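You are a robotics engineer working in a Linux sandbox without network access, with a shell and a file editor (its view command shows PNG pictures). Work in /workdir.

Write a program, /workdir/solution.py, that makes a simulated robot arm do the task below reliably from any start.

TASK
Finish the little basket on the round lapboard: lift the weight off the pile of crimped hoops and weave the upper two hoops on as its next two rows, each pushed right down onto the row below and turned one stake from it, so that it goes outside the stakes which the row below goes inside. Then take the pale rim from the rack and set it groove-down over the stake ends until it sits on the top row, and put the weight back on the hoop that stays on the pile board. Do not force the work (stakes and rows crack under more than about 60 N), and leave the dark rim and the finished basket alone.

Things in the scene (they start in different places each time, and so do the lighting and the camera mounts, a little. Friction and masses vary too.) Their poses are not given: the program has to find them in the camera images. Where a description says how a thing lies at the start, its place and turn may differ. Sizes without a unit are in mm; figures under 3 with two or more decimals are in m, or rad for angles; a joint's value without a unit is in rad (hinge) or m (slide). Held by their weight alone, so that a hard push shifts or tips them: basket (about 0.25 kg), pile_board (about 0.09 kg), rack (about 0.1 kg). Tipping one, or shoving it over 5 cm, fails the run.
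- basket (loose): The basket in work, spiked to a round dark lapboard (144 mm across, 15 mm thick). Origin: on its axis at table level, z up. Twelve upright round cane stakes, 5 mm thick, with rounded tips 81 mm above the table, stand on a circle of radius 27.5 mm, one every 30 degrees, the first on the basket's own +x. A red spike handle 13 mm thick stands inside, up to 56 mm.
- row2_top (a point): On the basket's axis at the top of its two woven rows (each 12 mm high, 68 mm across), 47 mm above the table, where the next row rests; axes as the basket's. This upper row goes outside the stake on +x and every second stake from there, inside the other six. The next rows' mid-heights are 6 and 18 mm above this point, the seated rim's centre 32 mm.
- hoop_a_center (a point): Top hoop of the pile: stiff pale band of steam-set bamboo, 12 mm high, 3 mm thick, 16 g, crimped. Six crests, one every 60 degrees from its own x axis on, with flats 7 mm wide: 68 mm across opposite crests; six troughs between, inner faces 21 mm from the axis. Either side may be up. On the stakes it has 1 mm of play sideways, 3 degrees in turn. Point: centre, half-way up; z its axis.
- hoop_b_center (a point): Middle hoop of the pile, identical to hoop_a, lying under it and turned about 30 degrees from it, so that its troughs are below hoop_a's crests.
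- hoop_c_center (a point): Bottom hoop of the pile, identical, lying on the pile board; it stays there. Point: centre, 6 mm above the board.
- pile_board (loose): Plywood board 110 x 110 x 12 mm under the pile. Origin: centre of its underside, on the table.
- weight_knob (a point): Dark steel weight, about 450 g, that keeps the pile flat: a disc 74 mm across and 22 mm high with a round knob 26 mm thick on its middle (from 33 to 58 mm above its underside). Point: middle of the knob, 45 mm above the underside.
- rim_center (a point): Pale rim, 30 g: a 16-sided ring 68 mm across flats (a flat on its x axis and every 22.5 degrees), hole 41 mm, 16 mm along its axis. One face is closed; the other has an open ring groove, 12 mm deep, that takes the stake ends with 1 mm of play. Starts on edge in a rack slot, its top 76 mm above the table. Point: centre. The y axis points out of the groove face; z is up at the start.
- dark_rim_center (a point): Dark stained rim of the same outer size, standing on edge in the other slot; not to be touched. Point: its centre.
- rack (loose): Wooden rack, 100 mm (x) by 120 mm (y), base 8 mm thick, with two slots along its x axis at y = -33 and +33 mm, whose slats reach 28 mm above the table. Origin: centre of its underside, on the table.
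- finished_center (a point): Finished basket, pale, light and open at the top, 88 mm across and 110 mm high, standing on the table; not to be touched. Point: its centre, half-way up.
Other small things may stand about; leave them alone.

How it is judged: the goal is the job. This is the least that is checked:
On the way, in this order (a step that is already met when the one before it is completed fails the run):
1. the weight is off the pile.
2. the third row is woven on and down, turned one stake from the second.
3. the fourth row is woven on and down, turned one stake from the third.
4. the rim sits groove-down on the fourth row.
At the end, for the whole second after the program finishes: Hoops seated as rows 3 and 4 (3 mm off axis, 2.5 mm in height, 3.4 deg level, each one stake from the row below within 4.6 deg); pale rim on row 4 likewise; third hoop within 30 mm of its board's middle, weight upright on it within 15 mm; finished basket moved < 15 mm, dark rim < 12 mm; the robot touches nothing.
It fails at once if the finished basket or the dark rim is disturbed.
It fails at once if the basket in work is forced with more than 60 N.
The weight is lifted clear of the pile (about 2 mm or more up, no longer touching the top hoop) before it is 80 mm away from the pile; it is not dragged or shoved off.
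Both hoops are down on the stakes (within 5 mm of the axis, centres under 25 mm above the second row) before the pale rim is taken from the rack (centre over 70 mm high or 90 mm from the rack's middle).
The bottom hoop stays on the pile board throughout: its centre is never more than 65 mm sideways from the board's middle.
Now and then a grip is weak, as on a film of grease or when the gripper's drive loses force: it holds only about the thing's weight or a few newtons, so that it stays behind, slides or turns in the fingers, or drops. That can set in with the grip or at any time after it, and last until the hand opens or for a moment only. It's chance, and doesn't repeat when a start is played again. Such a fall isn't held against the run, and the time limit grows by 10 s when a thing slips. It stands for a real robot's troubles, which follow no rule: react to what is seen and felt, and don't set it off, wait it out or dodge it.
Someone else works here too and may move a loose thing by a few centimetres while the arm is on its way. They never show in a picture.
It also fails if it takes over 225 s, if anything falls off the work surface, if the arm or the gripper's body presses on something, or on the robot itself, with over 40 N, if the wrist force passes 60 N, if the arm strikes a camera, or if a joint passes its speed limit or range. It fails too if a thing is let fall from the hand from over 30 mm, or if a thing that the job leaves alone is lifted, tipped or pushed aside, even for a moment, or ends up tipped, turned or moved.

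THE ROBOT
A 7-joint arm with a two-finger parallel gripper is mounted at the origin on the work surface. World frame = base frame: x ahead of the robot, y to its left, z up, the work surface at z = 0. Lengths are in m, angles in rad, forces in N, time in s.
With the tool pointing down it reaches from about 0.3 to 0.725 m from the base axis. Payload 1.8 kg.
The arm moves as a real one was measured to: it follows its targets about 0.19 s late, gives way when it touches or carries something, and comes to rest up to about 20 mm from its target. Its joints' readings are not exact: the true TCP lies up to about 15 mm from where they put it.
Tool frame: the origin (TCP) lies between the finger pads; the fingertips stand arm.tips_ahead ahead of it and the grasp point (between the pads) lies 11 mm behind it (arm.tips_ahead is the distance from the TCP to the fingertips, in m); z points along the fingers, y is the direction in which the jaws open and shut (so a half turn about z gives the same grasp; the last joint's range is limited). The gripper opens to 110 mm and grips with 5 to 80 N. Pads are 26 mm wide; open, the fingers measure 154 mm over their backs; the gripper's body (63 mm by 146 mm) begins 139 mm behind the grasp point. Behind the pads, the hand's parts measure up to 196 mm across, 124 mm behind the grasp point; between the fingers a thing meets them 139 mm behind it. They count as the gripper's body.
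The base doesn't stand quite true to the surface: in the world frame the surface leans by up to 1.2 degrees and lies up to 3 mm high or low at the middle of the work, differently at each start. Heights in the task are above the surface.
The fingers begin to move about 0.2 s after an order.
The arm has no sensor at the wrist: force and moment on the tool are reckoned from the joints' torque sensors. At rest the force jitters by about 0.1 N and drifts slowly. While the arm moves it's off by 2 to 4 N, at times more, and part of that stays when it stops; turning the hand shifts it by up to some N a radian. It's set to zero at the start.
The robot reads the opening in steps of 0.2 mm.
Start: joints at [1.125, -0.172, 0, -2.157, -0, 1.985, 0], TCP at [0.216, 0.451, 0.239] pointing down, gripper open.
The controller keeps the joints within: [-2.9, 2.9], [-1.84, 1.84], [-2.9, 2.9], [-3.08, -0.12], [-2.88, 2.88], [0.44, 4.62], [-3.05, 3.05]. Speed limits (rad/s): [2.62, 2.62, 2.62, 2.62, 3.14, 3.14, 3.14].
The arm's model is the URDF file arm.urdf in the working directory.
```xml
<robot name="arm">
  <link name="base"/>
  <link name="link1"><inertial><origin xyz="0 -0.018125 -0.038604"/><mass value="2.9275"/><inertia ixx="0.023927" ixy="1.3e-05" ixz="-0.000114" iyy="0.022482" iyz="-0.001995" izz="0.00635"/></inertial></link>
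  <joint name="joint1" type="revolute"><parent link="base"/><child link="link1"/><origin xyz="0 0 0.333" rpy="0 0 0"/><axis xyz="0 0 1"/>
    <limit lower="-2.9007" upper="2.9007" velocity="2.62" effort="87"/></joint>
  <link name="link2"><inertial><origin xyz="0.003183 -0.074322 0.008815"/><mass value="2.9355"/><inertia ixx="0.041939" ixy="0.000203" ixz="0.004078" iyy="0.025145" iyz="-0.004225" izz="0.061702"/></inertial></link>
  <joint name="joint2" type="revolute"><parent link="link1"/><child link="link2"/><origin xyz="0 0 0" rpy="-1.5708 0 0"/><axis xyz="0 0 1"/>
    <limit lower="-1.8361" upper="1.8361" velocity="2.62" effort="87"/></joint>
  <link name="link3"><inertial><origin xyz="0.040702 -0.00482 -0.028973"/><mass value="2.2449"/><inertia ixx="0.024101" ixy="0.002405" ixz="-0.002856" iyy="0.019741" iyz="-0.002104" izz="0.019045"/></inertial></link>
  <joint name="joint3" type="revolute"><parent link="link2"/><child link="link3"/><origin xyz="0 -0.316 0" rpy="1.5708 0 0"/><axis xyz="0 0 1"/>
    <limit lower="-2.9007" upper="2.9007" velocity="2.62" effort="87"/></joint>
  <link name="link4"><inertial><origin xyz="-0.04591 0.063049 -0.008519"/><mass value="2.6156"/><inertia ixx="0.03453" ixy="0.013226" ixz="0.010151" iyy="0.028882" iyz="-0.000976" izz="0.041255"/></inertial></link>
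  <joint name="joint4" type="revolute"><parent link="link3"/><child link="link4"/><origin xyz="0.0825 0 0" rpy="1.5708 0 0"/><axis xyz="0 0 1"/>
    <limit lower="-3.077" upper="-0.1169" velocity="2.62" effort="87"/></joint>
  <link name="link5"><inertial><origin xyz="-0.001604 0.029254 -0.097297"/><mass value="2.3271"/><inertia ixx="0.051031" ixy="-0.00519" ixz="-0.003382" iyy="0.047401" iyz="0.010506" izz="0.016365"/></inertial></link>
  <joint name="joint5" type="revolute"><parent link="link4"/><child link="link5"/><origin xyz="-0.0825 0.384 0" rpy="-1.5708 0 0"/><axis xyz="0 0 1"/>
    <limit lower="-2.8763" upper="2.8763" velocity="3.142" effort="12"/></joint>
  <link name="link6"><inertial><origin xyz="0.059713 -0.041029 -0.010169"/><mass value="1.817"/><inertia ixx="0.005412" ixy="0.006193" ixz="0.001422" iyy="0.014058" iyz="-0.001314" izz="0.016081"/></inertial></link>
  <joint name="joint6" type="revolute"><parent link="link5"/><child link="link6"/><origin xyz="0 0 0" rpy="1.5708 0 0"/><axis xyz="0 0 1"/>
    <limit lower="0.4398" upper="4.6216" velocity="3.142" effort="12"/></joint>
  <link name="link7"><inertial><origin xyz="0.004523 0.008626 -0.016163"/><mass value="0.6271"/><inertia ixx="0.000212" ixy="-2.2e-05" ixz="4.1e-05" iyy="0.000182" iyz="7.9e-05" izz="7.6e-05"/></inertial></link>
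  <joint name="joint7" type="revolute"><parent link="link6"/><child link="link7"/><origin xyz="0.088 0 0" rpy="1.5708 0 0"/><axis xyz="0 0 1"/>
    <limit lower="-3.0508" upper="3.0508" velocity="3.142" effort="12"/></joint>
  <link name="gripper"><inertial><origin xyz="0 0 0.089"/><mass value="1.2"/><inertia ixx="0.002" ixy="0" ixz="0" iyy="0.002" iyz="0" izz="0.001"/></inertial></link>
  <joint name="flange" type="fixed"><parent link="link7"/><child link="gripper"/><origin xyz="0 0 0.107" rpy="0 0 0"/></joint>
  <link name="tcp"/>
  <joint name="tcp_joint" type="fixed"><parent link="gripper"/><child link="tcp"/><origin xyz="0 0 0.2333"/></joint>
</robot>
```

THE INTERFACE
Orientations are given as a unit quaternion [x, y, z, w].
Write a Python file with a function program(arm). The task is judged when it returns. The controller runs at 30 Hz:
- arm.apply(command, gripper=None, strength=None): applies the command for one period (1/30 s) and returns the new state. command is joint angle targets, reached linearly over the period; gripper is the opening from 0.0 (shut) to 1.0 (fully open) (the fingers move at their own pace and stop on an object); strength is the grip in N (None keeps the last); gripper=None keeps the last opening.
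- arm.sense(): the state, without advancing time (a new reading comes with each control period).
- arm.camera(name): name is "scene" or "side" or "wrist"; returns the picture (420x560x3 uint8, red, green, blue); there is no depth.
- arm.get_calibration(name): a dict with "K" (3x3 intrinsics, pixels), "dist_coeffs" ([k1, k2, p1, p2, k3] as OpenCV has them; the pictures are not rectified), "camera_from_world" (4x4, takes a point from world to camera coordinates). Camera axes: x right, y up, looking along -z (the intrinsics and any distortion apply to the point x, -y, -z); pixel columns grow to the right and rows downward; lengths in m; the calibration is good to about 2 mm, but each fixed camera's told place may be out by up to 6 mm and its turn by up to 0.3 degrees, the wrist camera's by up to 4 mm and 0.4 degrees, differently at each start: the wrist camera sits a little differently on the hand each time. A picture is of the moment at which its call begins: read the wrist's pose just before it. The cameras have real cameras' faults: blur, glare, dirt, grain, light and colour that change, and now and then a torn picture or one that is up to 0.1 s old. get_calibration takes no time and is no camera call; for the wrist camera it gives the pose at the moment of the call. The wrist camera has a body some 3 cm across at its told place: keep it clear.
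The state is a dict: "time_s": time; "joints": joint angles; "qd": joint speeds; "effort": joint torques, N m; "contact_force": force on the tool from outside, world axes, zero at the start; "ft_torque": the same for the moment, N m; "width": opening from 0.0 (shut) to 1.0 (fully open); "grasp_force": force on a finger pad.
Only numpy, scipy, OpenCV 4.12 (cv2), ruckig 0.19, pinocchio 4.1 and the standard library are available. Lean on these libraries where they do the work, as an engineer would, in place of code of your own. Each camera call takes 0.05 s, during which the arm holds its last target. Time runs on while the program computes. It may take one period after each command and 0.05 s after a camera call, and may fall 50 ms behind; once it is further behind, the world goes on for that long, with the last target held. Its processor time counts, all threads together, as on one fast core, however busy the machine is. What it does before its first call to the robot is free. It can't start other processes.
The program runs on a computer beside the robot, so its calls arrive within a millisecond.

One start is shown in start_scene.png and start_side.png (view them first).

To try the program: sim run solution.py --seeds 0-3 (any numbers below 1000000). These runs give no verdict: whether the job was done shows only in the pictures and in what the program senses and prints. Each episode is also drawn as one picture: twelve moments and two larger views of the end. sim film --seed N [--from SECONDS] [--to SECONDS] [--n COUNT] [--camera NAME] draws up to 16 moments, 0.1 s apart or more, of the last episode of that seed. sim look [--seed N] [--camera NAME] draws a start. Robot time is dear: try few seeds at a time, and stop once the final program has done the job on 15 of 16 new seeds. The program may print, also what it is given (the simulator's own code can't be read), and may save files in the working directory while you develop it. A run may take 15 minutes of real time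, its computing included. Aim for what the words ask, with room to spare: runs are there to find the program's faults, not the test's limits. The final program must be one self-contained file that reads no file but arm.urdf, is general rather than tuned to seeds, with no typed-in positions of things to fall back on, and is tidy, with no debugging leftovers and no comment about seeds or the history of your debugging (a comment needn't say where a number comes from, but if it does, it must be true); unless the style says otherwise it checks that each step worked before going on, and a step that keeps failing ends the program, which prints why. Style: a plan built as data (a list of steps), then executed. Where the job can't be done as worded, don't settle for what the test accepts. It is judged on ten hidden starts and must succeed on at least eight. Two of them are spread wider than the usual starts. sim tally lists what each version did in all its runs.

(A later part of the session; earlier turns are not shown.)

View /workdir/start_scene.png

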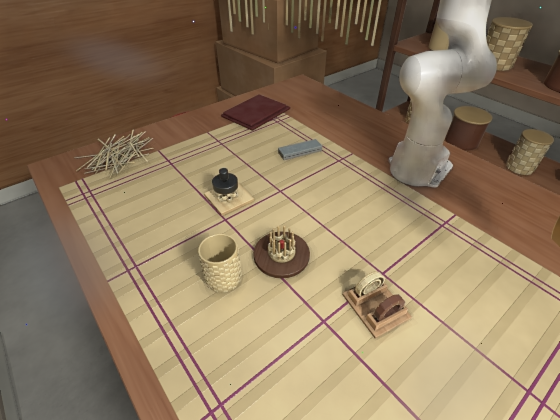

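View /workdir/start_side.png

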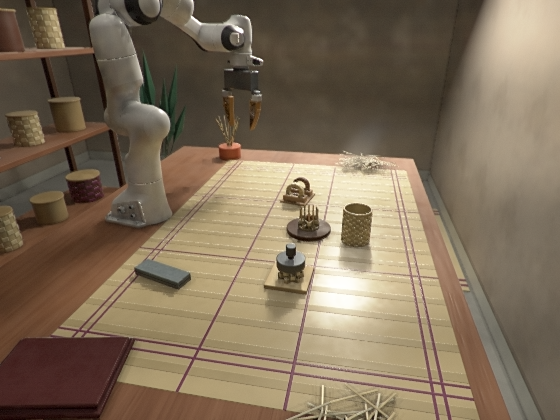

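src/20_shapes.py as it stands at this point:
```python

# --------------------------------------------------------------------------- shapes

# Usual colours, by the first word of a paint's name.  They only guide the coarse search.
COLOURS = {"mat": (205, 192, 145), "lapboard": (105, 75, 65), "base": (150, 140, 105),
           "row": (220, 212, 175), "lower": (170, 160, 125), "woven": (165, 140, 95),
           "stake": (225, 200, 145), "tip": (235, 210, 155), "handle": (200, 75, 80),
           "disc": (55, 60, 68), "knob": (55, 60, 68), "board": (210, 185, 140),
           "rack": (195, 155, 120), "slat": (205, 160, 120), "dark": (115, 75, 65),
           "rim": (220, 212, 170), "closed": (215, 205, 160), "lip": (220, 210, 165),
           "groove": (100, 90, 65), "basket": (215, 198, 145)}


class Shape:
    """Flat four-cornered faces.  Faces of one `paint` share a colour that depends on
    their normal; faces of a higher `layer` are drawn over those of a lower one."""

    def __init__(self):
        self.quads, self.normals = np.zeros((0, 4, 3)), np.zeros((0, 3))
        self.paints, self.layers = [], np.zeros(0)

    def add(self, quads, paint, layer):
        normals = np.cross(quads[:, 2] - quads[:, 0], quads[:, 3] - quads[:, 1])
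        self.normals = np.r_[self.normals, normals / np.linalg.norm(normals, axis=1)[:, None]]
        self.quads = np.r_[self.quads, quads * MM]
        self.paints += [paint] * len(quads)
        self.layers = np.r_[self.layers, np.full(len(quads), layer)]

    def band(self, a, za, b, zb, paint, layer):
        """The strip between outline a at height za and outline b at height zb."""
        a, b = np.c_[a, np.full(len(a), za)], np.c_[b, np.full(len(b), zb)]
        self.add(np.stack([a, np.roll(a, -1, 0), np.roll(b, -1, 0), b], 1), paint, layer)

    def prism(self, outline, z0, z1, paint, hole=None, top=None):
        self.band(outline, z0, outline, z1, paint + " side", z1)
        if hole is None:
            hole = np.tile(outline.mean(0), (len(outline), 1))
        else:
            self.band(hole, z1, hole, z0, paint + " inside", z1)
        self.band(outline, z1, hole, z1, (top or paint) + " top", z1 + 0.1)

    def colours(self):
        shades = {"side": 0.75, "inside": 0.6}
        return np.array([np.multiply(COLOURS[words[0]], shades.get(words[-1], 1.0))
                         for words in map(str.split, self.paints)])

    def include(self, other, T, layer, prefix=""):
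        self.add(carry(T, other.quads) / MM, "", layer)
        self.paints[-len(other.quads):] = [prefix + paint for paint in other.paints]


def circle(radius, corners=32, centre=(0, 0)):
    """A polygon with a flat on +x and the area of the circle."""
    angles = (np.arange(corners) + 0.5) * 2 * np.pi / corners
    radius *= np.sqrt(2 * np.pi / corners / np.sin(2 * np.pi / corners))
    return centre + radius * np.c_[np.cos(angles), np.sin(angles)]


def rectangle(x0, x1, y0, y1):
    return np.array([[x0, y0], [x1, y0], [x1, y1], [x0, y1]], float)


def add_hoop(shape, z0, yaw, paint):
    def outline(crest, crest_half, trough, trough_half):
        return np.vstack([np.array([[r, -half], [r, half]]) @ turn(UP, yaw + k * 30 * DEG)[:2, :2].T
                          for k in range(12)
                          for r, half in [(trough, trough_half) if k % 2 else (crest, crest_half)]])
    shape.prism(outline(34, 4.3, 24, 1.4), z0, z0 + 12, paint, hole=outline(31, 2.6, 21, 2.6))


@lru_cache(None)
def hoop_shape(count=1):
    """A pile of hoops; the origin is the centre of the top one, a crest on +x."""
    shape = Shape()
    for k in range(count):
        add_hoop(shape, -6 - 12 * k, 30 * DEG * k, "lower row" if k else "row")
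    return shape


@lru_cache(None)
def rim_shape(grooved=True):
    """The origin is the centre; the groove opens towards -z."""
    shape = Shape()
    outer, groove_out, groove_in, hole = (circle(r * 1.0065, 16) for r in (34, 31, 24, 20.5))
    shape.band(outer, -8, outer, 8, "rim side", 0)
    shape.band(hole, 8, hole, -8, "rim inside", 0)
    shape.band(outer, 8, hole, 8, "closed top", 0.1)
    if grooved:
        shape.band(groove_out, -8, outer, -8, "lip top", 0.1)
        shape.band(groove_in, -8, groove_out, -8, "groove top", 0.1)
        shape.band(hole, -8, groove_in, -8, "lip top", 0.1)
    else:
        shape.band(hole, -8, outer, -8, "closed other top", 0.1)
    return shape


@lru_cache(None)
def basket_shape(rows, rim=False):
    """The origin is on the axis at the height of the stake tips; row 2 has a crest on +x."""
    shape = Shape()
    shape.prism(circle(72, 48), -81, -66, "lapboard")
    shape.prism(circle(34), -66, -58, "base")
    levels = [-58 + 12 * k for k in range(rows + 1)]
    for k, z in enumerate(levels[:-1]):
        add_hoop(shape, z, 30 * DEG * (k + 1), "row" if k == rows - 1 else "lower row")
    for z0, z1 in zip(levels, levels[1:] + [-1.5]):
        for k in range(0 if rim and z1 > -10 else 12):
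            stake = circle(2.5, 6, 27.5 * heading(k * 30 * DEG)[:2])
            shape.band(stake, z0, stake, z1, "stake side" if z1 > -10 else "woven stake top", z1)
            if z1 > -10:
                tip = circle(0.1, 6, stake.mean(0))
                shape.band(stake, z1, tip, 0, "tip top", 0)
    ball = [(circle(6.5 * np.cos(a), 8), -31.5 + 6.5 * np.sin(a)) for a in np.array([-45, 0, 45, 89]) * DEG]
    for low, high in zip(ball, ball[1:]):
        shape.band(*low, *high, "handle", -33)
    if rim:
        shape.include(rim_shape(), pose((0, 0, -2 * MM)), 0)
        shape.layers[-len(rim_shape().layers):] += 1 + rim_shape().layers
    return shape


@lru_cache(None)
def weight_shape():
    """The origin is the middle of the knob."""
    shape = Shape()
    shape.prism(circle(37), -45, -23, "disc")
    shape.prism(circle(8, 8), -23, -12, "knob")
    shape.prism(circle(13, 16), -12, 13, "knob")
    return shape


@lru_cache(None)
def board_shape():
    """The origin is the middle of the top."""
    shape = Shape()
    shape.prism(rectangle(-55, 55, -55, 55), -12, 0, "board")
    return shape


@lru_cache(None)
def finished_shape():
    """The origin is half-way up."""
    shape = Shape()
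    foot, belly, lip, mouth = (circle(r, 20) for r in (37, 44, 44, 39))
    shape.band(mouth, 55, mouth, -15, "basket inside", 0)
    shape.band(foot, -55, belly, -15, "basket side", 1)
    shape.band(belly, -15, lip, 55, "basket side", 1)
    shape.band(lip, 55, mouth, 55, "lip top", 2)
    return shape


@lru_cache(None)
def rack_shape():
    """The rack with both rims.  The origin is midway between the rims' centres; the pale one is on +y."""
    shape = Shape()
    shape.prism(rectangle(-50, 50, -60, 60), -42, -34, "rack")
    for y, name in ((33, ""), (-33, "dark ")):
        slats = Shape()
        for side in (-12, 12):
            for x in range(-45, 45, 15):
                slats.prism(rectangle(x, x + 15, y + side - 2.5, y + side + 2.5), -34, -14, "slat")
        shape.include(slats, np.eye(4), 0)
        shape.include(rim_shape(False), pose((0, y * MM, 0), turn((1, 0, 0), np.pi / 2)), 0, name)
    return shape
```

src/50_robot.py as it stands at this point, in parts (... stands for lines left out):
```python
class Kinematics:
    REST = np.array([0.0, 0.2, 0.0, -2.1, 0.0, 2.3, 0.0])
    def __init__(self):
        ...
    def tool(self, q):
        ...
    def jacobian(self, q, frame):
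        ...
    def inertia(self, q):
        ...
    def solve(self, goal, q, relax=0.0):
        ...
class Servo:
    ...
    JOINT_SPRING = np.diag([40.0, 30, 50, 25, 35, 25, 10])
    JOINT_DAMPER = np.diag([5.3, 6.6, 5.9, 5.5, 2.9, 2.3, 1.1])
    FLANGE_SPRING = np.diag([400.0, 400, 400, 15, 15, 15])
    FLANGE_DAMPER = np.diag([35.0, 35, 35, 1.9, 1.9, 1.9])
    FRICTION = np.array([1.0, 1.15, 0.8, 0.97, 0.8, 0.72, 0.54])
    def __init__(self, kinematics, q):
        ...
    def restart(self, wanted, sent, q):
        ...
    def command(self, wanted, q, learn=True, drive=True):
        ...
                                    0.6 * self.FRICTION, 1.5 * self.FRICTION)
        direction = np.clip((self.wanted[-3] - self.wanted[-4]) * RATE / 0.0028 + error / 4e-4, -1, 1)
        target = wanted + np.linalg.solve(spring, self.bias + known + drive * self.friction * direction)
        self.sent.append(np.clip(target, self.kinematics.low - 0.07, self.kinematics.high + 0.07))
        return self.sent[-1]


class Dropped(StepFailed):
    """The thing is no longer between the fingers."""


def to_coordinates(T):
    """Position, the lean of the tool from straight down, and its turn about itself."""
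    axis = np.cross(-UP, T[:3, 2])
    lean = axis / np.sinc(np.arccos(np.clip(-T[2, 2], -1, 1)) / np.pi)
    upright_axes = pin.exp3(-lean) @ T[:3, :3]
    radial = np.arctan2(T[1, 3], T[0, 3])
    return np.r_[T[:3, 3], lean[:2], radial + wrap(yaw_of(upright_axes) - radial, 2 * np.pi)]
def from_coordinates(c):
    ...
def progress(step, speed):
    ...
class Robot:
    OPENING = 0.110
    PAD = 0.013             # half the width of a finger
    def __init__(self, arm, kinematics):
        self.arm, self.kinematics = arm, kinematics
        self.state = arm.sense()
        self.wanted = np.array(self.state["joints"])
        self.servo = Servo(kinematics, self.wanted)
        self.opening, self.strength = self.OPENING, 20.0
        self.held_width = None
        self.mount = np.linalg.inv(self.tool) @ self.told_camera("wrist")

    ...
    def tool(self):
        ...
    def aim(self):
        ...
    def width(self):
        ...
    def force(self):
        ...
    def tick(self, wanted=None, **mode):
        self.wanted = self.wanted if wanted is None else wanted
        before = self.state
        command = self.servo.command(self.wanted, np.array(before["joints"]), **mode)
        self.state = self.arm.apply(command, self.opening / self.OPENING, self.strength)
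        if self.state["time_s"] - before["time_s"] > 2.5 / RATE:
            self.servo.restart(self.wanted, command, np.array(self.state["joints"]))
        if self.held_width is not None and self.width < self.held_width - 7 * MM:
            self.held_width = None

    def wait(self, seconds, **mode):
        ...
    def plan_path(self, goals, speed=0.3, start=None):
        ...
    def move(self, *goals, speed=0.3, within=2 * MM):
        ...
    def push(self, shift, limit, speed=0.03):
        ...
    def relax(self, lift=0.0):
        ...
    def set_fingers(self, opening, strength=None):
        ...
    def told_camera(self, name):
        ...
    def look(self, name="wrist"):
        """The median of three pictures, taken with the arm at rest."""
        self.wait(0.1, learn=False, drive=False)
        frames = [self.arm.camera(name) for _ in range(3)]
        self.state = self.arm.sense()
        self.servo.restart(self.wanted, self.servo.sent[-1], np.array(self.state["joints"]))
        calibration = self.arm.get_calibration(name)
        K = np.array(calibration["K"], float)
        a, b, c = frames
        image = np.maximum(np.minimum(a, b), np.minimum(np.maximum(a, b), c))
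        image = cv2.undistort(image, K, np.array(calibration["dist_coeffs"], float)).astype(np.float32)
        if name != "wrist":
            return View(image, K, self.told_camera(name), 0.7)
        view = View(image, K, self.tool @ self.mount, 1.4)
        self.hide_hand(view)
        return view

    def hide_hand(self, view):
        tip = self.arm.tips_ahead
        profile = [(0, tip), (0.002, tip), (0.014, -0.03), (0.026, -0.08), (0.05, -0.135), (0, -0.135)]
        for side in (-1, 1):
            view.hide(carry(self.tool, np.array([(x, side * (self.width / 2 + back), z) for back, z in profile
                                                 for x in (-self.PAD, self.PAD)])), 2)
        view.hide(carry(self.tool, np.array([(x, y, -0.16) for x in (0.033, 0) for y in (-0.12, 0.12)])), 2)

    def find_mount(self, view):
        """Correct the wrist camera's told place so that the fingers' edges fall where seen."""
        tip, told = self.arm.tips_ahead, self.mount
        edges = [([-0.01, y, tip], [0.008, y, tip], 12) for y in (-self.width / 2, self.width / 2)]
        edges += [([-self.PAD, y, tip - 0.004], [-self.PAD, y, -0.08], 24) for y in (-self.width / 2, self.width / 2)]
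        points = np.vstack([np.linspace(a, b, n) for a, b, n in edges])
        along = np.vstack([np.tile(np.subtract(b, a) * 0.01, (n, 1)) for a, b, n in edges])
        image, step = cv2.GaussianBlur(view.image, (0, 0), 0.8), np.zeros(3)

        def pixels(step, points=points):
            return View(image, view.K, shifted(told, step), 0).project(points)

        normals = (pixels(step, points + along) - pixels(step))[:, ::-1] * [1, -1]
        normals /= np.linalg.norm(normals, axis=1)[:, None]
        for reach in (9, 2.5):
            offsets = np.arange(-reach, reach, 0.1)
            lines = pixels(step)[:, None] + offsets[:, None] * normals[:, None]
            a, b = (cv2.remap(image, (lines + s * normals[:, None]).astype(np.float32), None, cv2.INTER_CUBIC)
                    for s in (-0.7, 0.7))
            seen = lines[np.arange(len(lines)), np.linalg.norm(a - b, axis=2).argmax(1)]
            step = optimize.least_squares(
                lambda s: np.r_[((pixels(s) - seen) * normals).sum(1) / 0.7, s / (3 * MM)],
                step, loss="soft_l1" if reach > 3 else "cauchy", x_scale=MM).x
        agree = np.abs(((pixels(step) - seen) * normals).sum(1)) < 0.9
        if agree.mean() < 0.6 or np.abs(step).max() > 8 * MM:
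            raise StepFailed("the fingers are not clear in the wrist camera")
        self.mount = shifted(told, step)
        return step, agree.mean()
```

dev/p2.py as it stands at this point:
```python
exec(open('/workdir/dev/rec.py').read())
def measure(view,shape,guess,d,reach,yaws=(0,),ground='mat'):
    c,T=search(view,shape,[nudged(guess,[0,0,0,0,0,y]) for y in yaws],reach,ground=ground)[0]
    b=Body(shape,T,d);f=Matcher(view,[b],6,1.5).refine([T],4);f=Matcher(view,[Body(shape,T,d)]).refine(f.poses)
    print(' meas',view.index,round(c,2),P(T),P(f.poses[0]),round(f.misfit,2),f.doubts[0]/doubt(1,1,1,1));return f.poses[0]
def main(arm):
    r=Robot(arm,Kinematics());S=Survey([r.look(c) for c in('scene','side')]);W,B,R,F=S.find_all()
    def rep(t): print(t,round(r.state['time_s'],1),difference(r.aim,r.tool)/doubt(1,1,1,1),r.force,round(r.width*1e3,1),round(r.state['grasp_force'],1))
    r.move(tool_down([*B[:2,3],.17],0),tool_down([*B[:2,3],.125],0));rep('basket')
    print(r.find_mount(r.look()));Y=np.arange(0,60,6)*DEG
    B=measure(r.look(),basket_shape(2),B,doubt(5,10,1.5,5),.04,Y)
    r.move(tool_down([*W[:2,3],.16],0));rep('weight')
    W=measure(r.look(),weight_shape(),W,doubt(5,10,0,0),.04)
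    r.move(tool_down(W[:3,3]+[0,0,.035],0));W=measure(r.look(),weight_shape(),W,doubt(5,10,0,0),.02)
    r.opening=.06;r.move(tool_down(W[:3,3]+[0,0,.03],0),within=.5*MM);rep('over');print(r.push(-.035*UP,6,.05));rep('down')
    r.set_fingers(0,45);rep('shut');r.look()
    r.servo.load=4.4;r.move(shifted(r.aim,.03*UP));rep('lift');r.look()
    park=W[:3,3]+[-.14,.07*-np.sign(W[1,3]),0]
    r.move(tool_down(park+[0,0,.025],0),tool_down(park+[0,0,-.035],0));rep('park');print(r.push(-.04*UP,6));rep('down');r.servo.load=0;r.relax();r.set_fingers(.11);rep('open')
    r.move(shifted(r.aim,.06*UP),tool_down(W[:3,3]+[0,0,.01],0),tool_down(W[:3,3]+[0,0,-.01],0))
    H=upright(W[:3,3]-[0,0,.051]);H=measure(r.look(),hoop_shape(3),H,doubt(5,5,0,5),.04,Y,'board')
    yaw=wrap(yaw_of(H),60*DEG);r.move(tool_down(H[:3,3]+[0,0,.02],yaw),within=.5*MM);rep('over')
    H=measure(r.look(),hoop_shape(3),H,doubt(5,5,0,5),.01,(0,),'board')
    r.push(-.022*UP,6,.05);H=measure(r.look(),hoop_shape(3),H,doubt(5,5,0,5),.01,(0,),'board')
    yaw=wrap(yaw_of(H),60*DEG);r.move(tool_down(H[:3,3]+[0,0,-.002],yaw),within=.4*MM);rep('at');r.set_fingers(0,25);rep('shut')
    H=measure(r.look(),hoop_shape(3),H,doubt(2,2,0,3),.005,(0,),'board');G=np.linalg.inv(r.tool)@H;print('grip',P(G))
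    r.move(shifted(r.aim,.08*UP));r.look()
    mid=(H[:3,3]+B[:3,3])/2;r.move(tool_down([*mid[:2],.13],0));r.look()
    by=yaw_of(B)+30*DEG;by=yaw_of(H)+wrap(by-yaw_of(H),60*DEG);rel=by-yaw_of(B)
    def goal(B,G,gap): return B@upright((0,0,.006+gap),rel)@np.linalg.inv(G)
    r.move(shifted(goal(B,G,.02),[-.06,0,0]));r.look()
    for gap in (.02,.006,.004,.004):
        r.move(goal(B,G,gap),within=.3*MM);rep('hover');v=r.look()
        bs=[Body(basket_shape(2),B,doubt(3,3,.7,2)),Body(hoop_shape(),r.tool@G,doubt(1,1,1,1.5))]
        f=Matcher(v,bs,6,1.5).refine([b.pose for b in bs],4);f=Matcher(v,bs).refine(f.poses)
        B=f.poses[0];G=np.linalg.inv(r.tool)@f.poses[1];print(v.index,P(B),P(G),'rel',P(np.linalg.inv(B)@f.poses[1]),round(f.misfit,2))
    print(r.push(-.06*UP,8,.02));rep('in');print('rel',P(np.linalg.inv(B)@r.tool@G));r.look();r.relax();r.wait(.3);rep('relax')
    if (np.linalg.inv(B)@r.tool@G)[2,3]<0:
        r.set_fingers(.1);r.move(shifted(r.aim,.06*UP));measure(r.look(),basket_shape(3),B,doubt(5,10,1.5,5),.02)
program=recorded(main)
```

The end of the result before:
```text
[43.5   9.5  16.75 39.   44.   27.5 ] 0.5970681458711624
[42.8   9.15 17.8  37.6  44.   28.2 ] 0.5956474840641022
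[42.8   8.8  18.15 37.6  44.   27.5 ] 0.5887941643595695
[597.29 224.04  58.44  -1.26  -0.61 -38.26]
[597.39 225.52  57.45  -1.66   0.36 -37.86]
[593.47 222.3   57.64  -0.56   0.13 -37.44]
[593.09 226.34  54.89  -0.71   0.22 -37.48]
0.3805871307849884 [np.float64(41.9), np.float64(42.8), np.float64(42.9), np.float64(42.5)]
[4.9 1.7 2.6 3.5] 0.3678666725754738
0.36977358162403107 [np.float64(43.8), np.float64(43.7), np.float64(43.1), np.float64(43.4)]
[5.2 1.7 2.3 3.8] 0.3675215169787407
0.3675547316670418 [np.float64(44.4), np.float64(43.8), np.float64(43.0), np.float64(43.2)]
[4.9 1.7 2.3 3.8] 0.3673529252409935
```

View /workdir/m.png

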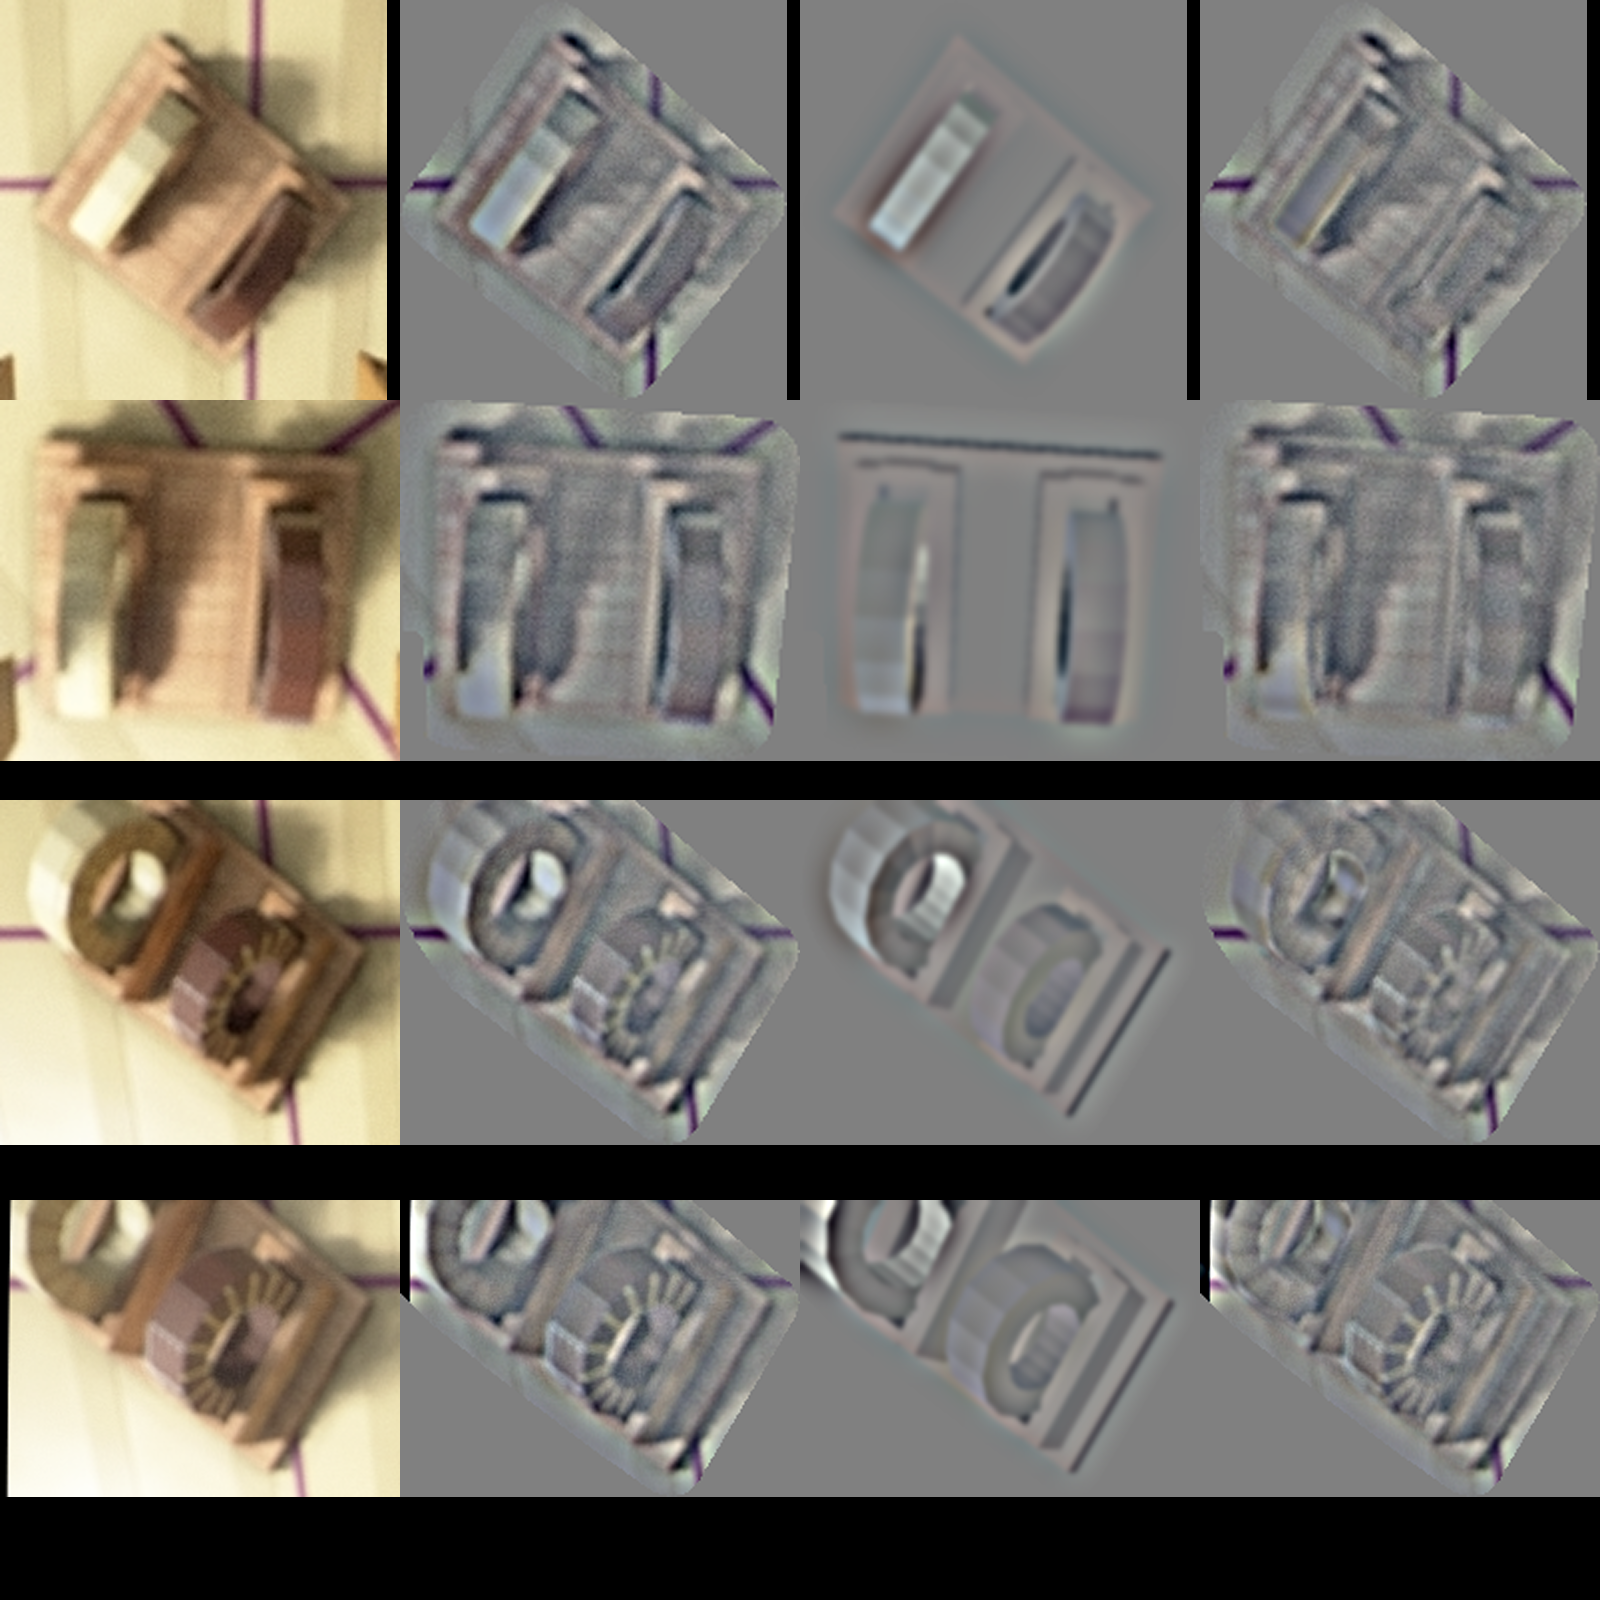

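```bash
cd /workdir; python - <<'E'
p='/workdir/src/20_shapes.py';s=open(p).read()
s=s.replace('outline(34, 4.3, 24, 1.4)','outline(34, 4.6, 24, 1.7)').replace('outline(31, 2.6, 21, 2.6)','outline(31, 2.7, 21, 3.3)')
s=s.replace('''        for side in (-12, 12):
            for x in range(-45, 45, 15):
                slats.prism(rectangle(x, x + 15, y + side - 2.5, y + side + 2.5), -34, -14, "slat")
''','''        for side in (-1, 1):
            slats.prism(rectangle(41 * side - 3, 41 * side + 3, y - 9, y + 9), -34, -14, "slat")
            for x in range(-44, 44, 22):
                slats.prism(rectangle(x, x + 22, y + 13 * side - 4, y + 13 * side + 4), -34, -14, "slat")
''')
open(p,'w').write(s)
p='/workdir/src/50_robot.py';s=open(p).read()
s=s.replace('''        image = cv2.undistort(image, K, np.array(calibration["dist_coeffs"], float)).astype(np.float32)
''','''        maps = cv2.initUndistortRectifyMap(K, np.array(calibration["dist_coeffs"], float), None, K,
                                           image.shape[1::-1], cv2.CV_16SC2)
        image = cv2.remap(image, *maps, cv2.INTER_LINEAR, borderMode=cv2.BORDER_REPLICATE).astype(np.float32)
''')
s=s.replace('''            self.held_width = None

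    def wait''','''            self.held_width, self.emptied_at, self.servo.load = None, self.tool, 0.0

    def wait''')
s=s.replace('''        self.held_width = None
        self.mount''','''        self.held_width, self.emptied_at = None, None
        self.mount''')
s=s.replace('''class Dropped(StepFailed):
    """The thing is no longer between the fingers."""


''','')
s=s.replace('''        return step, agree.mean()
''','')
s=s.replace('''        if self.state["time_s"] - before["time_s"] > 2.5 / RATE:''','''        if self.state["time_s"] - before["time_s"] > 2.5 / RATE:''')
open(p,'w').write(s)
E
cat > src/60_job.py <<'E'

# --------------------------------------------------------------------------- the job

FLIP = np.diag([1.0, -1.0, -1.0])
RIM_IN_RACK = pose((0, 0.033, 0), turn((1, 0, 0), np.pi / 2))
HOOP_TURNS = np.arange(-30, 30, 6) * DEG

# How far each thing reaches sideways from its origin, up from it, and down to the table.
EXTENTS = {"basket": (0.075, 0.006, STAKE_TIPS), "board": (0.08, 0.036, 0.012), "rack": (0.08, 0.034, RACKED_RIM),
           "finished": (0.06, 0.07, 0.055), "weight": (0.04, 0.013, 0.045), "rim": (0.04, 0.034, 0.008)}


def locate(view, shape, guess, reach, turns=(0,), rises=(0,), sigma=doubt(8, 8, 0, 5), ground="mat", least=0.2):
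    """Search about the guess, then fit."""
    tries = [nudged(guess, [0, 0, rise, 0, 0, angle]) for rise in rises for angle in turns]
    match, T = search(view, shape, tries, reach, ground=ground)[0]
    if match < least:
        raise StepFailed(f"nothing that looks right near {guess[:2, 3].round(2)}")
    found = fit(view, [Body(shape, T, sigma)])
    print('   locate', view.index, shape.key[:2], round(match, 2), P(T), P(found.poses[0]), round(found.misfit, 2))  #DEV
    return found.poses[0]


def distance_to_run(point, a, b):
    run = (b - a)[:2]
    share = np.clip((point - a)[:2] @ run / (run @ run + 1e-9), 0, 1)
    return apart(point, a[:2] + share * run)


class Job:
    def __init__(self, arm, kinematics):
        self.robot = Robot(arm, kinematics)
        self.at = {}                # the last known pose of each thing
        self.level = np.eye(3)      # the lean of the table
        self.survey = None
        self.held, self.grip = None, None       # the thing in the hand, and its pose in the tool frame
        self.rows = 2

    # ---- places and moves

    @property
    def normal(self):
        return self.level[:, 2]

    def flat(self, position, yaw=0.0):
        return pose(position, self.level @ turn(UP, yaw))

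    def down(self, position, yaw=None, period=None):
        """The tool square to the table.  Of the turns that differ by `period`, the one
        that is easiest on the wrist."""
        easy = np.arctan2(position[1], position[0]) / 2
        yaw = easy if yaw is None else easy + wrap(yaw - easy, period) if period else yaw
        return pose(position, self.level @ turn(UP, yaw) @ FLIP)

    def table_height(self, spot):
        """Where the arm will find the table, judged from the things measured nearby."""
        names = [name for name in ("basket", "board", "rack") if name in self.at]
        weights = [(apart(spot, self.at[name][:3, 3]) + 0.02) ** -2 for name in names]
        return np.average([self.at[name][2, 3] - EXTENTS[name][2] for name in names], weights=weights)

    def obstacles(self):
        return [(name, T[:3, 3], EXTENTS[name][0], T[2, 3] + EXTENTS[name][1])
                for name, T in self.at.items() if name in EXTENTS and name != self.held]

    def travel(self, goal, **how):
        """Up, across and down to the goal, no higher than the things on the way need."""
        start = self.robot.aim
        hang, width = {None: (0.008, 0.085), "weight": (0.047, 0.055)}.get(self.held, (0.012, 0.07))
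        if self.held == "rim" and abs(self.grip[2, 2]) < 0.9:
            hang = 0.036
        height = max([top + hang + 0.018 for _, centre, radius, top in self.obstacles()
                      if distance_to_run(centre, start[:3, 3], goal[:3, 3]) < radius + width], default=0)
        corners = [shifted(T, (height - T[2, 3]) * UP) for T in (start, goal) if T[2, 3] < height - 3 * MM]
        self.robot.move(*corners, goal, **how)

    def free_spots(self, near, clearance):
        """Bare places within easy reach, the nearest first."""
        x, y = self.survey.x[::4, ::4], self.survey.y[::4, ::4]
        free = (self.survey.room()[::4, ::4] > clearance) & (np.abs(np.hypot(x, y) - 0.5) < 0.14)
        free &= (x > 0.28) & (np.abs(y) < 0.42)
        for _, centre, radius, _ in self.obstacles():
            free &= np.hypot(x - centre[0], y - centre[1]) > radius + clearance
        spots = np.c_[x[free], y[free]]
        return [np.r_[s, self.table_height(s)] for s in spots[np.argsort(np.hypot(*(spots - near[:2]).T))]]

    # ---- taking and leaving

    def grasp(self, name, measure, tool_for, above, opening, width, strength):
        """Come down on a thing and shut the fingers on it.  `measure(view, guess)` gives its
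        pose, `tool_for(pose)` that of the tool; `above` lifts the fingertips clear of it."""
        robot, T = self.robot, self.at[name]
        robot.opening = robot.OPENING
        for _ in range(4):
            hover = shifted(tool_for(T), above * self.normal)
            (robot.move if apart(hover[:3, 3], robot.aim[:3, 3]) < 0.012 else self.travel)(hover)
            T = self.at[name] = measure(robot.look(), T)
            if np.linalg.norm(difference(shifted(tool_for(T), above * self.normal), robot.tool)
                              * [1, 1, 0.5, 0.03, 0.03, 0.03]) < 5 * MM:
                break
        else:
            raise StepFailed(f"the {name} does not stay in one place")
        robot.opening = opening
        robot.move(shifted(tool_for(T), (above - 0.008) * self.normal), within=MM)
        if robot.push(tool_for(T)[:3, 3] - robot.aim[:3, 3], 4, 0.05):
            short = (robot.tool[:3, 3] - tool_for(T)[:3, 3]) @ self.normal
            robot.relax(2 * MM)
            if short > 7 * MM:
                robot.move(hover)
                raise StepFailed(f"the fingers met something on the way down to the {name}")
        robot.wait(0.1)
        robot.set_fingers(0, strength)
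        print('   grasp', name, round(robot.width * 1e3, 1), round(robot.state['time_s'], 1), P(np.linalg.inv(robot.tool) @ T))  #DEV
        if not -6 * MM < robot.width - width < 2 * MM:
            robot.set_fingers(opening)
            robot.move(hover)
            raise StepFailed(f"the fingers did not shut on the {name}")
        self.held, robot.held_width = name, robot.width
        self.grip = np.linalg.inv(robot.tool) @ T
        self.grip[1, 3] = 0

    def check_held(self):
        if self.robot.held_width is None:
            name, self.held = self.held, None
            self.at[name] = self.robot.emptied_at @ self.grip
            raise StepFailed(f"the {name} slipped out of the fingers")

    def holding_at(self, T):
        """The tool's pose for the held thing to be at T."""
        return T @ np.linalg.inv(self.grip)

    def release(self, opening, rise):
        robot = self.robot
        self.at[self.held], self.held = robot.tool @ self.grip, None
        robot.servo.load = 0.0
        robot.relax()
        robot.set_fingers(opening)
        robot.move(shifted(robot.aim, rise * self.normal), within=5 * MM)
        robot.opening = robot.OPENING

    def lower_until_touch(self, reach, force):
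        self.check_held()
        if not self.robot.push(-reach * self.normal, force, 0.035):
            self.check_held()
            raise StepFailed(f"the {self.held} found nothing to rest on")

    # ---- measuring

    def measure_basket(self, view, rows, rim=False):
        return locate(view, basket_shape(rows, rim), self.at["basket"], 0.06, HOOP_TURNS, sigma=doubt(8, 6, 1, 5))

    def measure_weight(self, view, guess):
        return locate(view, weight_shape(), guess, 0.06, sigma=doubt(8, 8, 0, 0), least=0.3)

    def measure_pile(self, view, guess, count):
        T = locate(view, hoop_shape(count), guess, 0.06, HOOP_TURNS, sigma=doubt(8, 4, 0, 5), ground="board")
        self.at["board"] = shifted(T, -(0.012 * count - 0.006) * self.normal)
        return T

    def measure_rack(self, view, turns=np.arange(-24, 25, 8) * DEG, rises=(0,)):
        self.at["rack"] = locate(view, rack_shape(), self.at["rack"], 0.06, turns, rises, least=0.15)
        return self.at["rack"]

    # ---- the steps

    def look_around(self):
        robot = self.robot
        self.survey = self.survey or Survey([robot.look(name) for name in ("scene", "side")])
        self.at = dict(zip(("weight", "basket", "rack", "finished"), self.survey.find_all()))
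        self.travel(self.down(self.at["basket"][:3, 3] + 0.06 * UP))
        robot.find_mount(robot.look())
        print('   mount', (robot.mount - np.linalg.inv(robot.tool) @ robot.told_camera('wrist'))[:3, 3] * 1e3)  #DEV
        T = self.at["basket"] = locate(robot.look(), basket_shape(2), self.at["basket"], 0.06, HOOP_TURNS,
                                       (-0.008, 0.008), doubt(8, 10, 1.2, 5))
        self.level = T[:3, :3] @ turn(UP, -yaw_of(T))
        self.at["weight"] = self.flat(self.at["weight"][:3, 3])
        self.at["rack"] = self.flat(self.at["rack"][:3, 3], yaw_of(self.at["rack"]))

    def take_weight(self):
        robot = self.robot
        self.grasp("weight", self.measure_weight, lambda T: self.down(T[:3, 3] - 0.006 * self.normal),
                   0.045, 0.07, 0.026, 60)
        robot.servo.load = 4.4

    def weight_off(self):
        robot = self.robot
        self.take_weight()
        pile = self.at["weight"]
        self.at["hoop"] = shifted(pile, -0.051 * self.normal)
        self.at["board"] = shifted(pile, -0.081 * self.normal)
        robot.move(shifted(robot.aim, 0.018 * self.normal), speed=0.1, within=5 * MM)
        self.check_held()
        away = pile[:3, 3] + 0.3 * (pile[:3, 3] - self.at["basket"][:3, 3]) - (0.04, 0, 0)
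        spot = self.free_spots(away, 0.085)[0]
        self.travel(self.down(spot + 0.058 * UP, yaw_of(robot.aim)), speed=0.2)
        self.lower_until_touch(0.05, 6)
        self.release(0.08, 0.04)

    def weave(self, row):
        robot, count = self.robot, 6 - row
        self.grasp("hoop", lambda view, T: self.measure_pile(view, T, count),
                   lambda T: self.down(T[:3, 3] - 0.001 * self.normal, yaw_of(T) + 30 * DEG, 60 * DEG),
                   0.032, 0.096, 0.068, 25)
        below = self.at["hoop"] @ upright((0, 0, -0.012), 30 * DEG)
        robot.move(shifted(robot.aim, 0.025 * self.normal), within=0.01)
        self.put_on_stakes(hoop_shape(), 0.006, -0.028 + 0.012 * (row - 3))
        self.rows = row
        self.at["basket"] = self.measure_basket(robot.look(), row)
        self.at["hoop"] = below

    def put_on_stakes(self, shape, half, seat):
        """Slide the held part onto the stakes until its centre is `seat` above their tips."""
        robot, basket = self.robot, basket_shape(self.rows)

        def over(gap):
            tool = self.holding_at(self.at["basket"] @ upright((0, 0, half + gap), 30 * DEG * (self.rows + 1)))
            easy = self.down(tool[:3, 3])
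            sixths = round(wrap(yaw_of(easy) - yaw_of(tool), 2 * np.pi) / (60 * DEG))
            return self.holding_at(self.at["basket"] @ upright((0, 0, half + gap), 30 * DEG * (self.rows + 1 + 2 * sixths)))

        def fit_both(view, basket_doubt, held_doubt):
            found = fit(view, [Body(basket, self.at["basket"], basket_doubt), Body(shape, robot.tool @ self.grip, held_doubt)])
            self.at["basket"], self.grip = found.poses[0], np.linalg.inv(robot.tool) @ found.poses[1]
            print('   both', view.index, P(found.poses[0]), P(self.grip), 'rel', P(np.linalg.inv(found.poses[0]) @ found.poses[1]), round(found.misfit, 2))  #DEV

        spin = 0 if self.held == "rim" else 1
        tool = over(0.018)
        self.travel(shifted(tool, -0.068 * tool[:3, 0]))
        self.check_held()
        view = robot.look()
        clear = view.clear.copy()
        view.hide(carry(robot.tool @ self.grip, shape.quads.reshape(-1, 3)), 2)
        self.at["basket"] = self.measure_basket(view, self.rows)
        view.clear = clear
        fit_both(view, doubt(1, 1, 0.3, 1), doubt(2, 1.5, 1.5, 2 * spin))
        for _ in range(4):
            robot.move(over(0.006), within=0.5 * MM)
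            self.check_held()
            fit_both(robot.look(), doubt(2, 0.7, 0.2, 0.5), doubt(1, 0.5, 0.5, 1 * spin))
            off = difference(robot.tool, over(0.006))
            if np.hypot(*off[:2]) < 1.5 * MM and abs(off[5]) < 2 * DEG:
                break
        robot.move(over(0.004), within=0.35 * MM)
        self.check_held()
        print('   start', P(np.linalg.inv(self.at["basket"]) @ robot.tool @ self.grip))  #DEV
        axis = self.at["basket"][:3, 2]
        robot.push(-(half + 0.004 - seat + 0.025) * axis, 8, 0.022)
        height = (np.linalg.inv(self.at["basket"]) @ robot.tool @ self.grip)[2, 3]
        print('   end', P(np.linalg.inv(self.at["basket"]) @ robot.tool @ self.grip), seat, round(robot.state['time_s'], 1))  #DEV
        if height > seat + 4 * MM:
            robot.relax()
            robot.move(over(0.018))
            raise StepFailed(f"the {self.held} stuck on the stakes")
        self.release(0.096, 0.06 - seat)

    def groove_faces_camera(self, view, rim):
        side = np.sign((view.camera[:3, 3] - rim[:3, 3]) @ rim[:3, 2])
        radii, angles = np.meshgrid(np.arange(18, 37.1, 1), np.arange(-20, 201, 8) * DEG)
        points = np.dstack([radii * np.cos(angles), radii * np.sin(angles), np.full_like(radii, 8 * side)]) * MM
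        light = np.log(view.sample(carry(rim, points)).mean(2) + 10)
        print('   groove', view.index, side, (light.mean(0) * 100).round().astype(int))  #DEV
        return (view.camera[:3, 3] - rim[:3, 3])[1] > 0  #DEV

    def rim_from_rack(self):
        robot = self.robot
        rack = self.at["rack"]
        self.travel(self.down(rack[:3, 3] + 0.085 * UP, yaw_of(rack), np.pi))
        view = robot.look()
        rack = self.measure_rack(view, np.r_[np.arange(-30, 31, 10), np.arange(150, 211, 10)] * DEG, (-0.007, 0.007))
        rim = rack @ RIM_IN_RACK
        inward = rim[:3, 2] * np.sign(rim[:3, 2] @ ((0.5, 0, 0) - rim[:3, 3]))
        tool = self.down(rim[:3, 3] + 0.22 * inward + 0.1 * UP, yaw_of(rack), np.pi)
        self.travel(shifted(tool, -0.07 * tool[:3, 0]), within=5 * MM)
        view = robot.look()
        seen = locate(view, rack_shape(), rack, 0.02, least=0.1) @ RIM_IN_RACK
        groove = inward if self.groove_faces_camera(view, seen) else -inward
        yaw = np.arctan2(-groove[1], -groove[0])

        def measure(view, guess):
            T = self.measure_rack(view) @ RIM_IN_RACK
            return T if T[:3, 2] @ groove < 0 else T @ pose(rotation=np.diag([-1.0, 1, -1]))

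        self.at["rim"] = rim if rim[:3, 2] @ groove < 0 else rim @ pose(rotation=np.diag([-1.0, 1, -1]))
        self.grasp("rim", measure, lambda T: self.down(T[:3, 3], np.arctan2(T[1, 2], T[0, 2])), 0.056, 0.096, 0.068, 30)
        robot.move(shifted(robot.aim, 0.035 * self.normal), speed=0.1, within=0.01)
        self.check_held()
        self.lay_rim()

    def leaning(self, position, yaw, lean):
        """The tool leant so that it points towards `yaw`, with its camera on the upper side."""
        return pose(position, self.level @ turn(UP, yaw) @ turn((0, 1, 0), -lean) @ FLIP)

    def room_to_lean(self, tool):
        """Whether the leaning hand and wrist stay clear of everything."""
        for back, half_width, half_depth in ((0.03, 0.065, 0.015), (0.08, 0.08, 0.015), (0.14, 0.1, 0.035),
                                             (0.21, 0.08, 0.035), (0.28, 0.06, 0.06), (0.35, 0.08, 0.08)):
            point = tool[:3, 3] - back * tool[:3, 2]
            if np.hypot(*point[:2]) < 0.27:
                return False
            for _, centre, radius, top in self.obstacles():
                if apart(point, centre) < radius + half_width + 0.015 and point[2] - half_depth < top + 0.025:
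                    return False
        return True

    def lay_rim(self):
        robot, lean = self.robot, 60 * DEG
        for spot in self.free_spots(robot.aim[:3, 3], 0.085)[::3]:
            radial = np.arctan2(spot[1], spot[0])
            for offset in sorted(np.array([-120, -90, -60, 60, 90, 120]) * DEG, key=lambda a: abs(wrap(radial + a - yaw_of(robot.aim), 2 * np.pi))):
                yaw = radial + offset
                if not self.room_to_lean(self.leaning(spot + 0.022 * UP, yaw, lean)):
                    continue
                above, low = self.down(spot + 0.085 * UP, yaw), self.leaning(spot + 0.045 * UP, yaw, lean)
                if robot.plan_path([above, low, shifted(low, -0.04 * UP)]):
                    break
            else:
                continue
            break
        else:
            raise StepFailed("no room to lay the rim down")
        print('   lay', spot * 1e3, yaw / DEG)  #DEV
        self.travel(above, within=0.02)
        robot.move(low)
        self.lower_until_touch(0.05, 3)
        print('   laid', P(robot.tool), np.array(robot.state['joints']))  #DEV
        self.release(0.1, 0.04)
        self.at["rim"] = self.flat(np.r_[self.at["rim"][:2, 3], self.at["rim"][2, 3] - 0.016])
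        robot.move(self.down(self.at["rim"][:3, 3] + 0.08 * UP, yaw), within=0.05)

    def rim_on(self):
        robot = self.robot
        self.grasp("rim", lambda view, T: locate(view, rim_shape(), T, 0.06, sigma=doubt(8, 6, 0, 0), least=0.1),
                   lambda T: self.down(T[:3, 3] + 0.003 * self.normal), 0.032, 0.096, 0.068, 25)
        robot.move(shifted(robot.aim, 0.025 * self.normal), within=0.01)
        self.put_on_stakes(rim_shape(), 0.008, -0.002)
        self.at["basket"] = self.measure_basket(robot.look(), 4, True)
        del self.at["rim"]

    def weight_back(self):
        robot = self.robot
        self.take_weight()
        robot.move(shifted(robot.aim, 0.018 * self.normal), speed=0.1, within=5 * MM)
        self.check_held()
        tool = self.down(self.at["hoop"][:3, 3] + 0.075 * UP)
        self.travel(shifted(tool, -0.075 * tool[:3, 0]), speed=0.2)
        self.check_held()
        view = robot.look()
        view.hide(carry(robot.tool @ self.grip, weight_shape().quads.reshape(-1, 3)), 2)
        hoop = self.at["hoop"] = self.measure_pile(view, self.at["hoop"], 1)
        robot.move(shifted(tool, (hoop[:3, 3] + 0.065 * self.normal) - (tool @ self.grip)[:3, 3]), speed=0.15, within=MM)
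        robot.look()
        self.lower_until_touch(0.04, 6)
        self.release(0.08, 0.06)
        weight = self.measure_weight(robot.look(), self.at["weight"])
        print('   final', (weight[:3, 3] - hoop[:3, 3]) * 1e3)  #DEV


Step = namedtuple("Step", "name action arguments")

PLAN = [
    Step("find the things", Job.look_around, ()),
    Step("lift the weight off the pile", Job.weight_off, ()),
    Step("weave the third row", Job.weave, (3,)),
    Step("weave the fourth row", Job.weave, (4,)),
    Step("lay the pale rim groove-down", Job.rim_from_rack, ()),
    Step("set the rim on the stakes", Job.rim_on, ()),
    Step("put the weight back", Job.weight_back, ()),
]


def program(arm):
    job = Job(arm, Kinematics())
    for step in PLAN:
        step.action(job, *step.arguments)
        print(f"{job.robot.state['time_s']:5.1f} s  done: {step.name}")
E
cat > dev/run.py <<'E'
exec(open('/workdir/dev/rec.py').read())
program=recorded(program)
E
sim run dev/run.py --seeds 0
```

```text
seed 0: ran (80.52 s, 4.8 s of it while the program computed)
  peaks (forces smoothed over 0.04 s; joint_speed as a share of its limit): {'wrist_N': 10.53, 'joint_speed': 0.53}
  printed:
       mount [ 1.25 -1.1   4.92]
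       locate 3 ('basket_shape', (2,)) 0.67 [451.19  58.11  89.     0.     0.     6.  ] [451.35  57.86  85.2   -1.61   0.23   8.5 ] 0.29
      4.1 s  done: find the things
       locate 4 ('weight_shape', ()) 0.73 [ 487.57 -300.85   93.     -1.61    0.23   -0.  ] [ 487.82 -300.65   89.01   -1.61    0.23   -0.  ] 0.22
       locate 5 ('weight_shape', ()) 0.71 [ 486.91 -300.39   89.01   -1.61    0.23   -0.  ] [ 487.26 -300.41   88.26   -1.61    0.23   -0.  ] 0.23
       grasp weight 22.4 10.4 [ -0.84   0.91  -3.68   0.06  -0.06 -15.78]
     16.5 s  done: lift the weight off the pile
       locate 6 ('hoop_shape', (3,)) 0.41 [ 491.81 -297.02   37.28   -1.62    0.06    6.  ] [ 492.46 -297.77   44.03   -1.62    0.05    6.55] 0.45
       locate 7 ('hoop_shape', (3,)) 0.41 [ 493.31 -298.14   44.03   -1.62    0.05    6.55] [ 492.32 -298.18   43.84   -1.62    0.05    6.39] 0.49
       grasp hoop 62.5 21.9 [  0.07  -0.04  -1.18   0.02   0.17 -30.  ]
       locate 8 ('basket_shape', (2, False)) 0.66 [451.23  58.7   85.2   -1.61   0.23   8.5 ] [451.43  58.95  86.51  -0.84   0.54   8.86] 0.27
       both 8 [451.42  58.99  86.33  -0.81   0.6    8.82] [ -0.17  -0.62  -0.55   2.31  -1.5  -30.39] rel [-68.78  -0.37  21.21   1.45   1.38  30.06] 0.25
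       both 9 [451.04  58.71  84.55  -1.11   0.63   9.06] [ -0.23  -0.61  -0.55   2.05  -1.53 -30.33] rel [ 0.54  0.12 14.1  -0.05 -0.02 29.69] 0.26
       start [-0.07  0.   10.07  0.1  -0.02 29.94]
       end [  1.11   0.14 -27.9   -0.16   0.05  30.05] -0.028 31.3
       locate 10 ('basket_shape', (3, False)) 0.68 [452.21  57.84  84.55  -1.11   0.63   9.06] [451.88  57.18  84.59  -1.5    0.72   9.01] 0.26
     33.7 s  done: weave the third row
       locate 11 ('hoop_shape', (2,)) 0.41 [ 492.77 -299.11   31.84   -1.62    0.05   36.4 ] [ 492.34 -299.03   32.13   -1.62    0.05   36.41] 0.34
       grasp hoop 62.5 39.2 [  0.16  -0.19  -1.1   -0.11   0.23 -30.05]
       locate 12 ('basket_shape', (3, False)) 0.68 [453.09  60.33  84.59  -1.5    0.72   9.01] [453.57  60.12  85.85  -0.76   0.41   8.77] 0.27
       both 12 [453.57  60.18  85.59  -0.79   0.43   8.73] [ -0.24  -0.52  -0.47   2.05   0.19 -29.61] rel [-61.91  31.65  21.15   1.33  -0.69  -0.12] 0.27
       both 13 [452.55  59.64  85.26  -1.12   0.66   8.68] [ -0.11  -0.73  -0.55   2.24   0.1  -30.04] rel [ 1.58  0.24 12.47  0.47 -0.29  0.48] 0.29
       both 14 [452.03  59.95  84.75  -1.5    0.78   8.65] [ -0.19  -0.76  -0.47   2.04   0.25 -30.1 ] rel [ 0.18 -0.46 12.24  0.18 -0.23  0.15] 0.28
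       start [-0.28  0.08 10.1   0.06 -0.01  0.09]
       end [  1.95  -0.09 -16.06  -0.44   0.19   0.02] -0.016 50.5
       locate 15 ('basket_shape', (4, False)) 0.69 [454.85  58.83  84.75  -1.5    0.78   8.65] [454.53  58.38  84.72  -1.51   0.76   8.46] 0.23
     52.8 s  done: weave the fourth row
       locate 16 ('rack_shape', ()) 0.35 [598.94 226.96  49.    -1.54   0.51 -40.01] [599.66 225.77  53.59  -1.56   0.45 -37.78] 0.63
       locate 17 ('rack_shape', ()) 0.19 [596.73 227.14  53.59  -1.56   0.45 -37.78] [596.9  227.56  53.39  -1.56   0.45 -37.83] 0.45
       groove 17 1.0 [518 516 512 506 498 490 485 484 485 485 485 486 486 487 492 498 505 511 517 523]
       locate 18 ('rack_shape', ()) 0.31 [601.63 226.68  53.59  -1.56   0.45 -37.78] [601.82 225.93  51.66  -1.56   0.44 -37.61] 0.57
       grasp rim 64.3 62.7 [ -0.28  -0.37   0.09  57.3    0.02 -89.98]
       lay [512.   368.     7.91] -54.29330859939708
       laid [513.1  367.42  35.38  29.94 -40.43 -56.58] [ 1.08  0.89 -0.03 -1.46 -0.92  1.66  2.45]
     73.5 s  done: lay the pale rim groove-down
       locate 19 ('rim_shape', ()) 0.38 [512.75 365.36  19.09  -1.61   0.23  -0.  ] [510.17 364.5   13.01  -1.61   0.23  -0.  ] 0.5
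       locate 20 ('rim_shape', ()) 0.38 [512.56 366.25  13.01  -1.61   0.23  -0.  ] [509.4  363.92   8.4   -1.61   0.23  -0.  ] 0.49
    Traceback (most recent call last):
      File "<string>", line 25, in program
      File "all", line 1232, in program
      File "all", line 1190, in rim_on
      File "all", line 968, in grasp
    program.StepFailed: the fingers met something on the way down to the rim
    
    saved r72519
seed 0 drawn, picture: /workdir/pics/film_19_0.png
1 run
```

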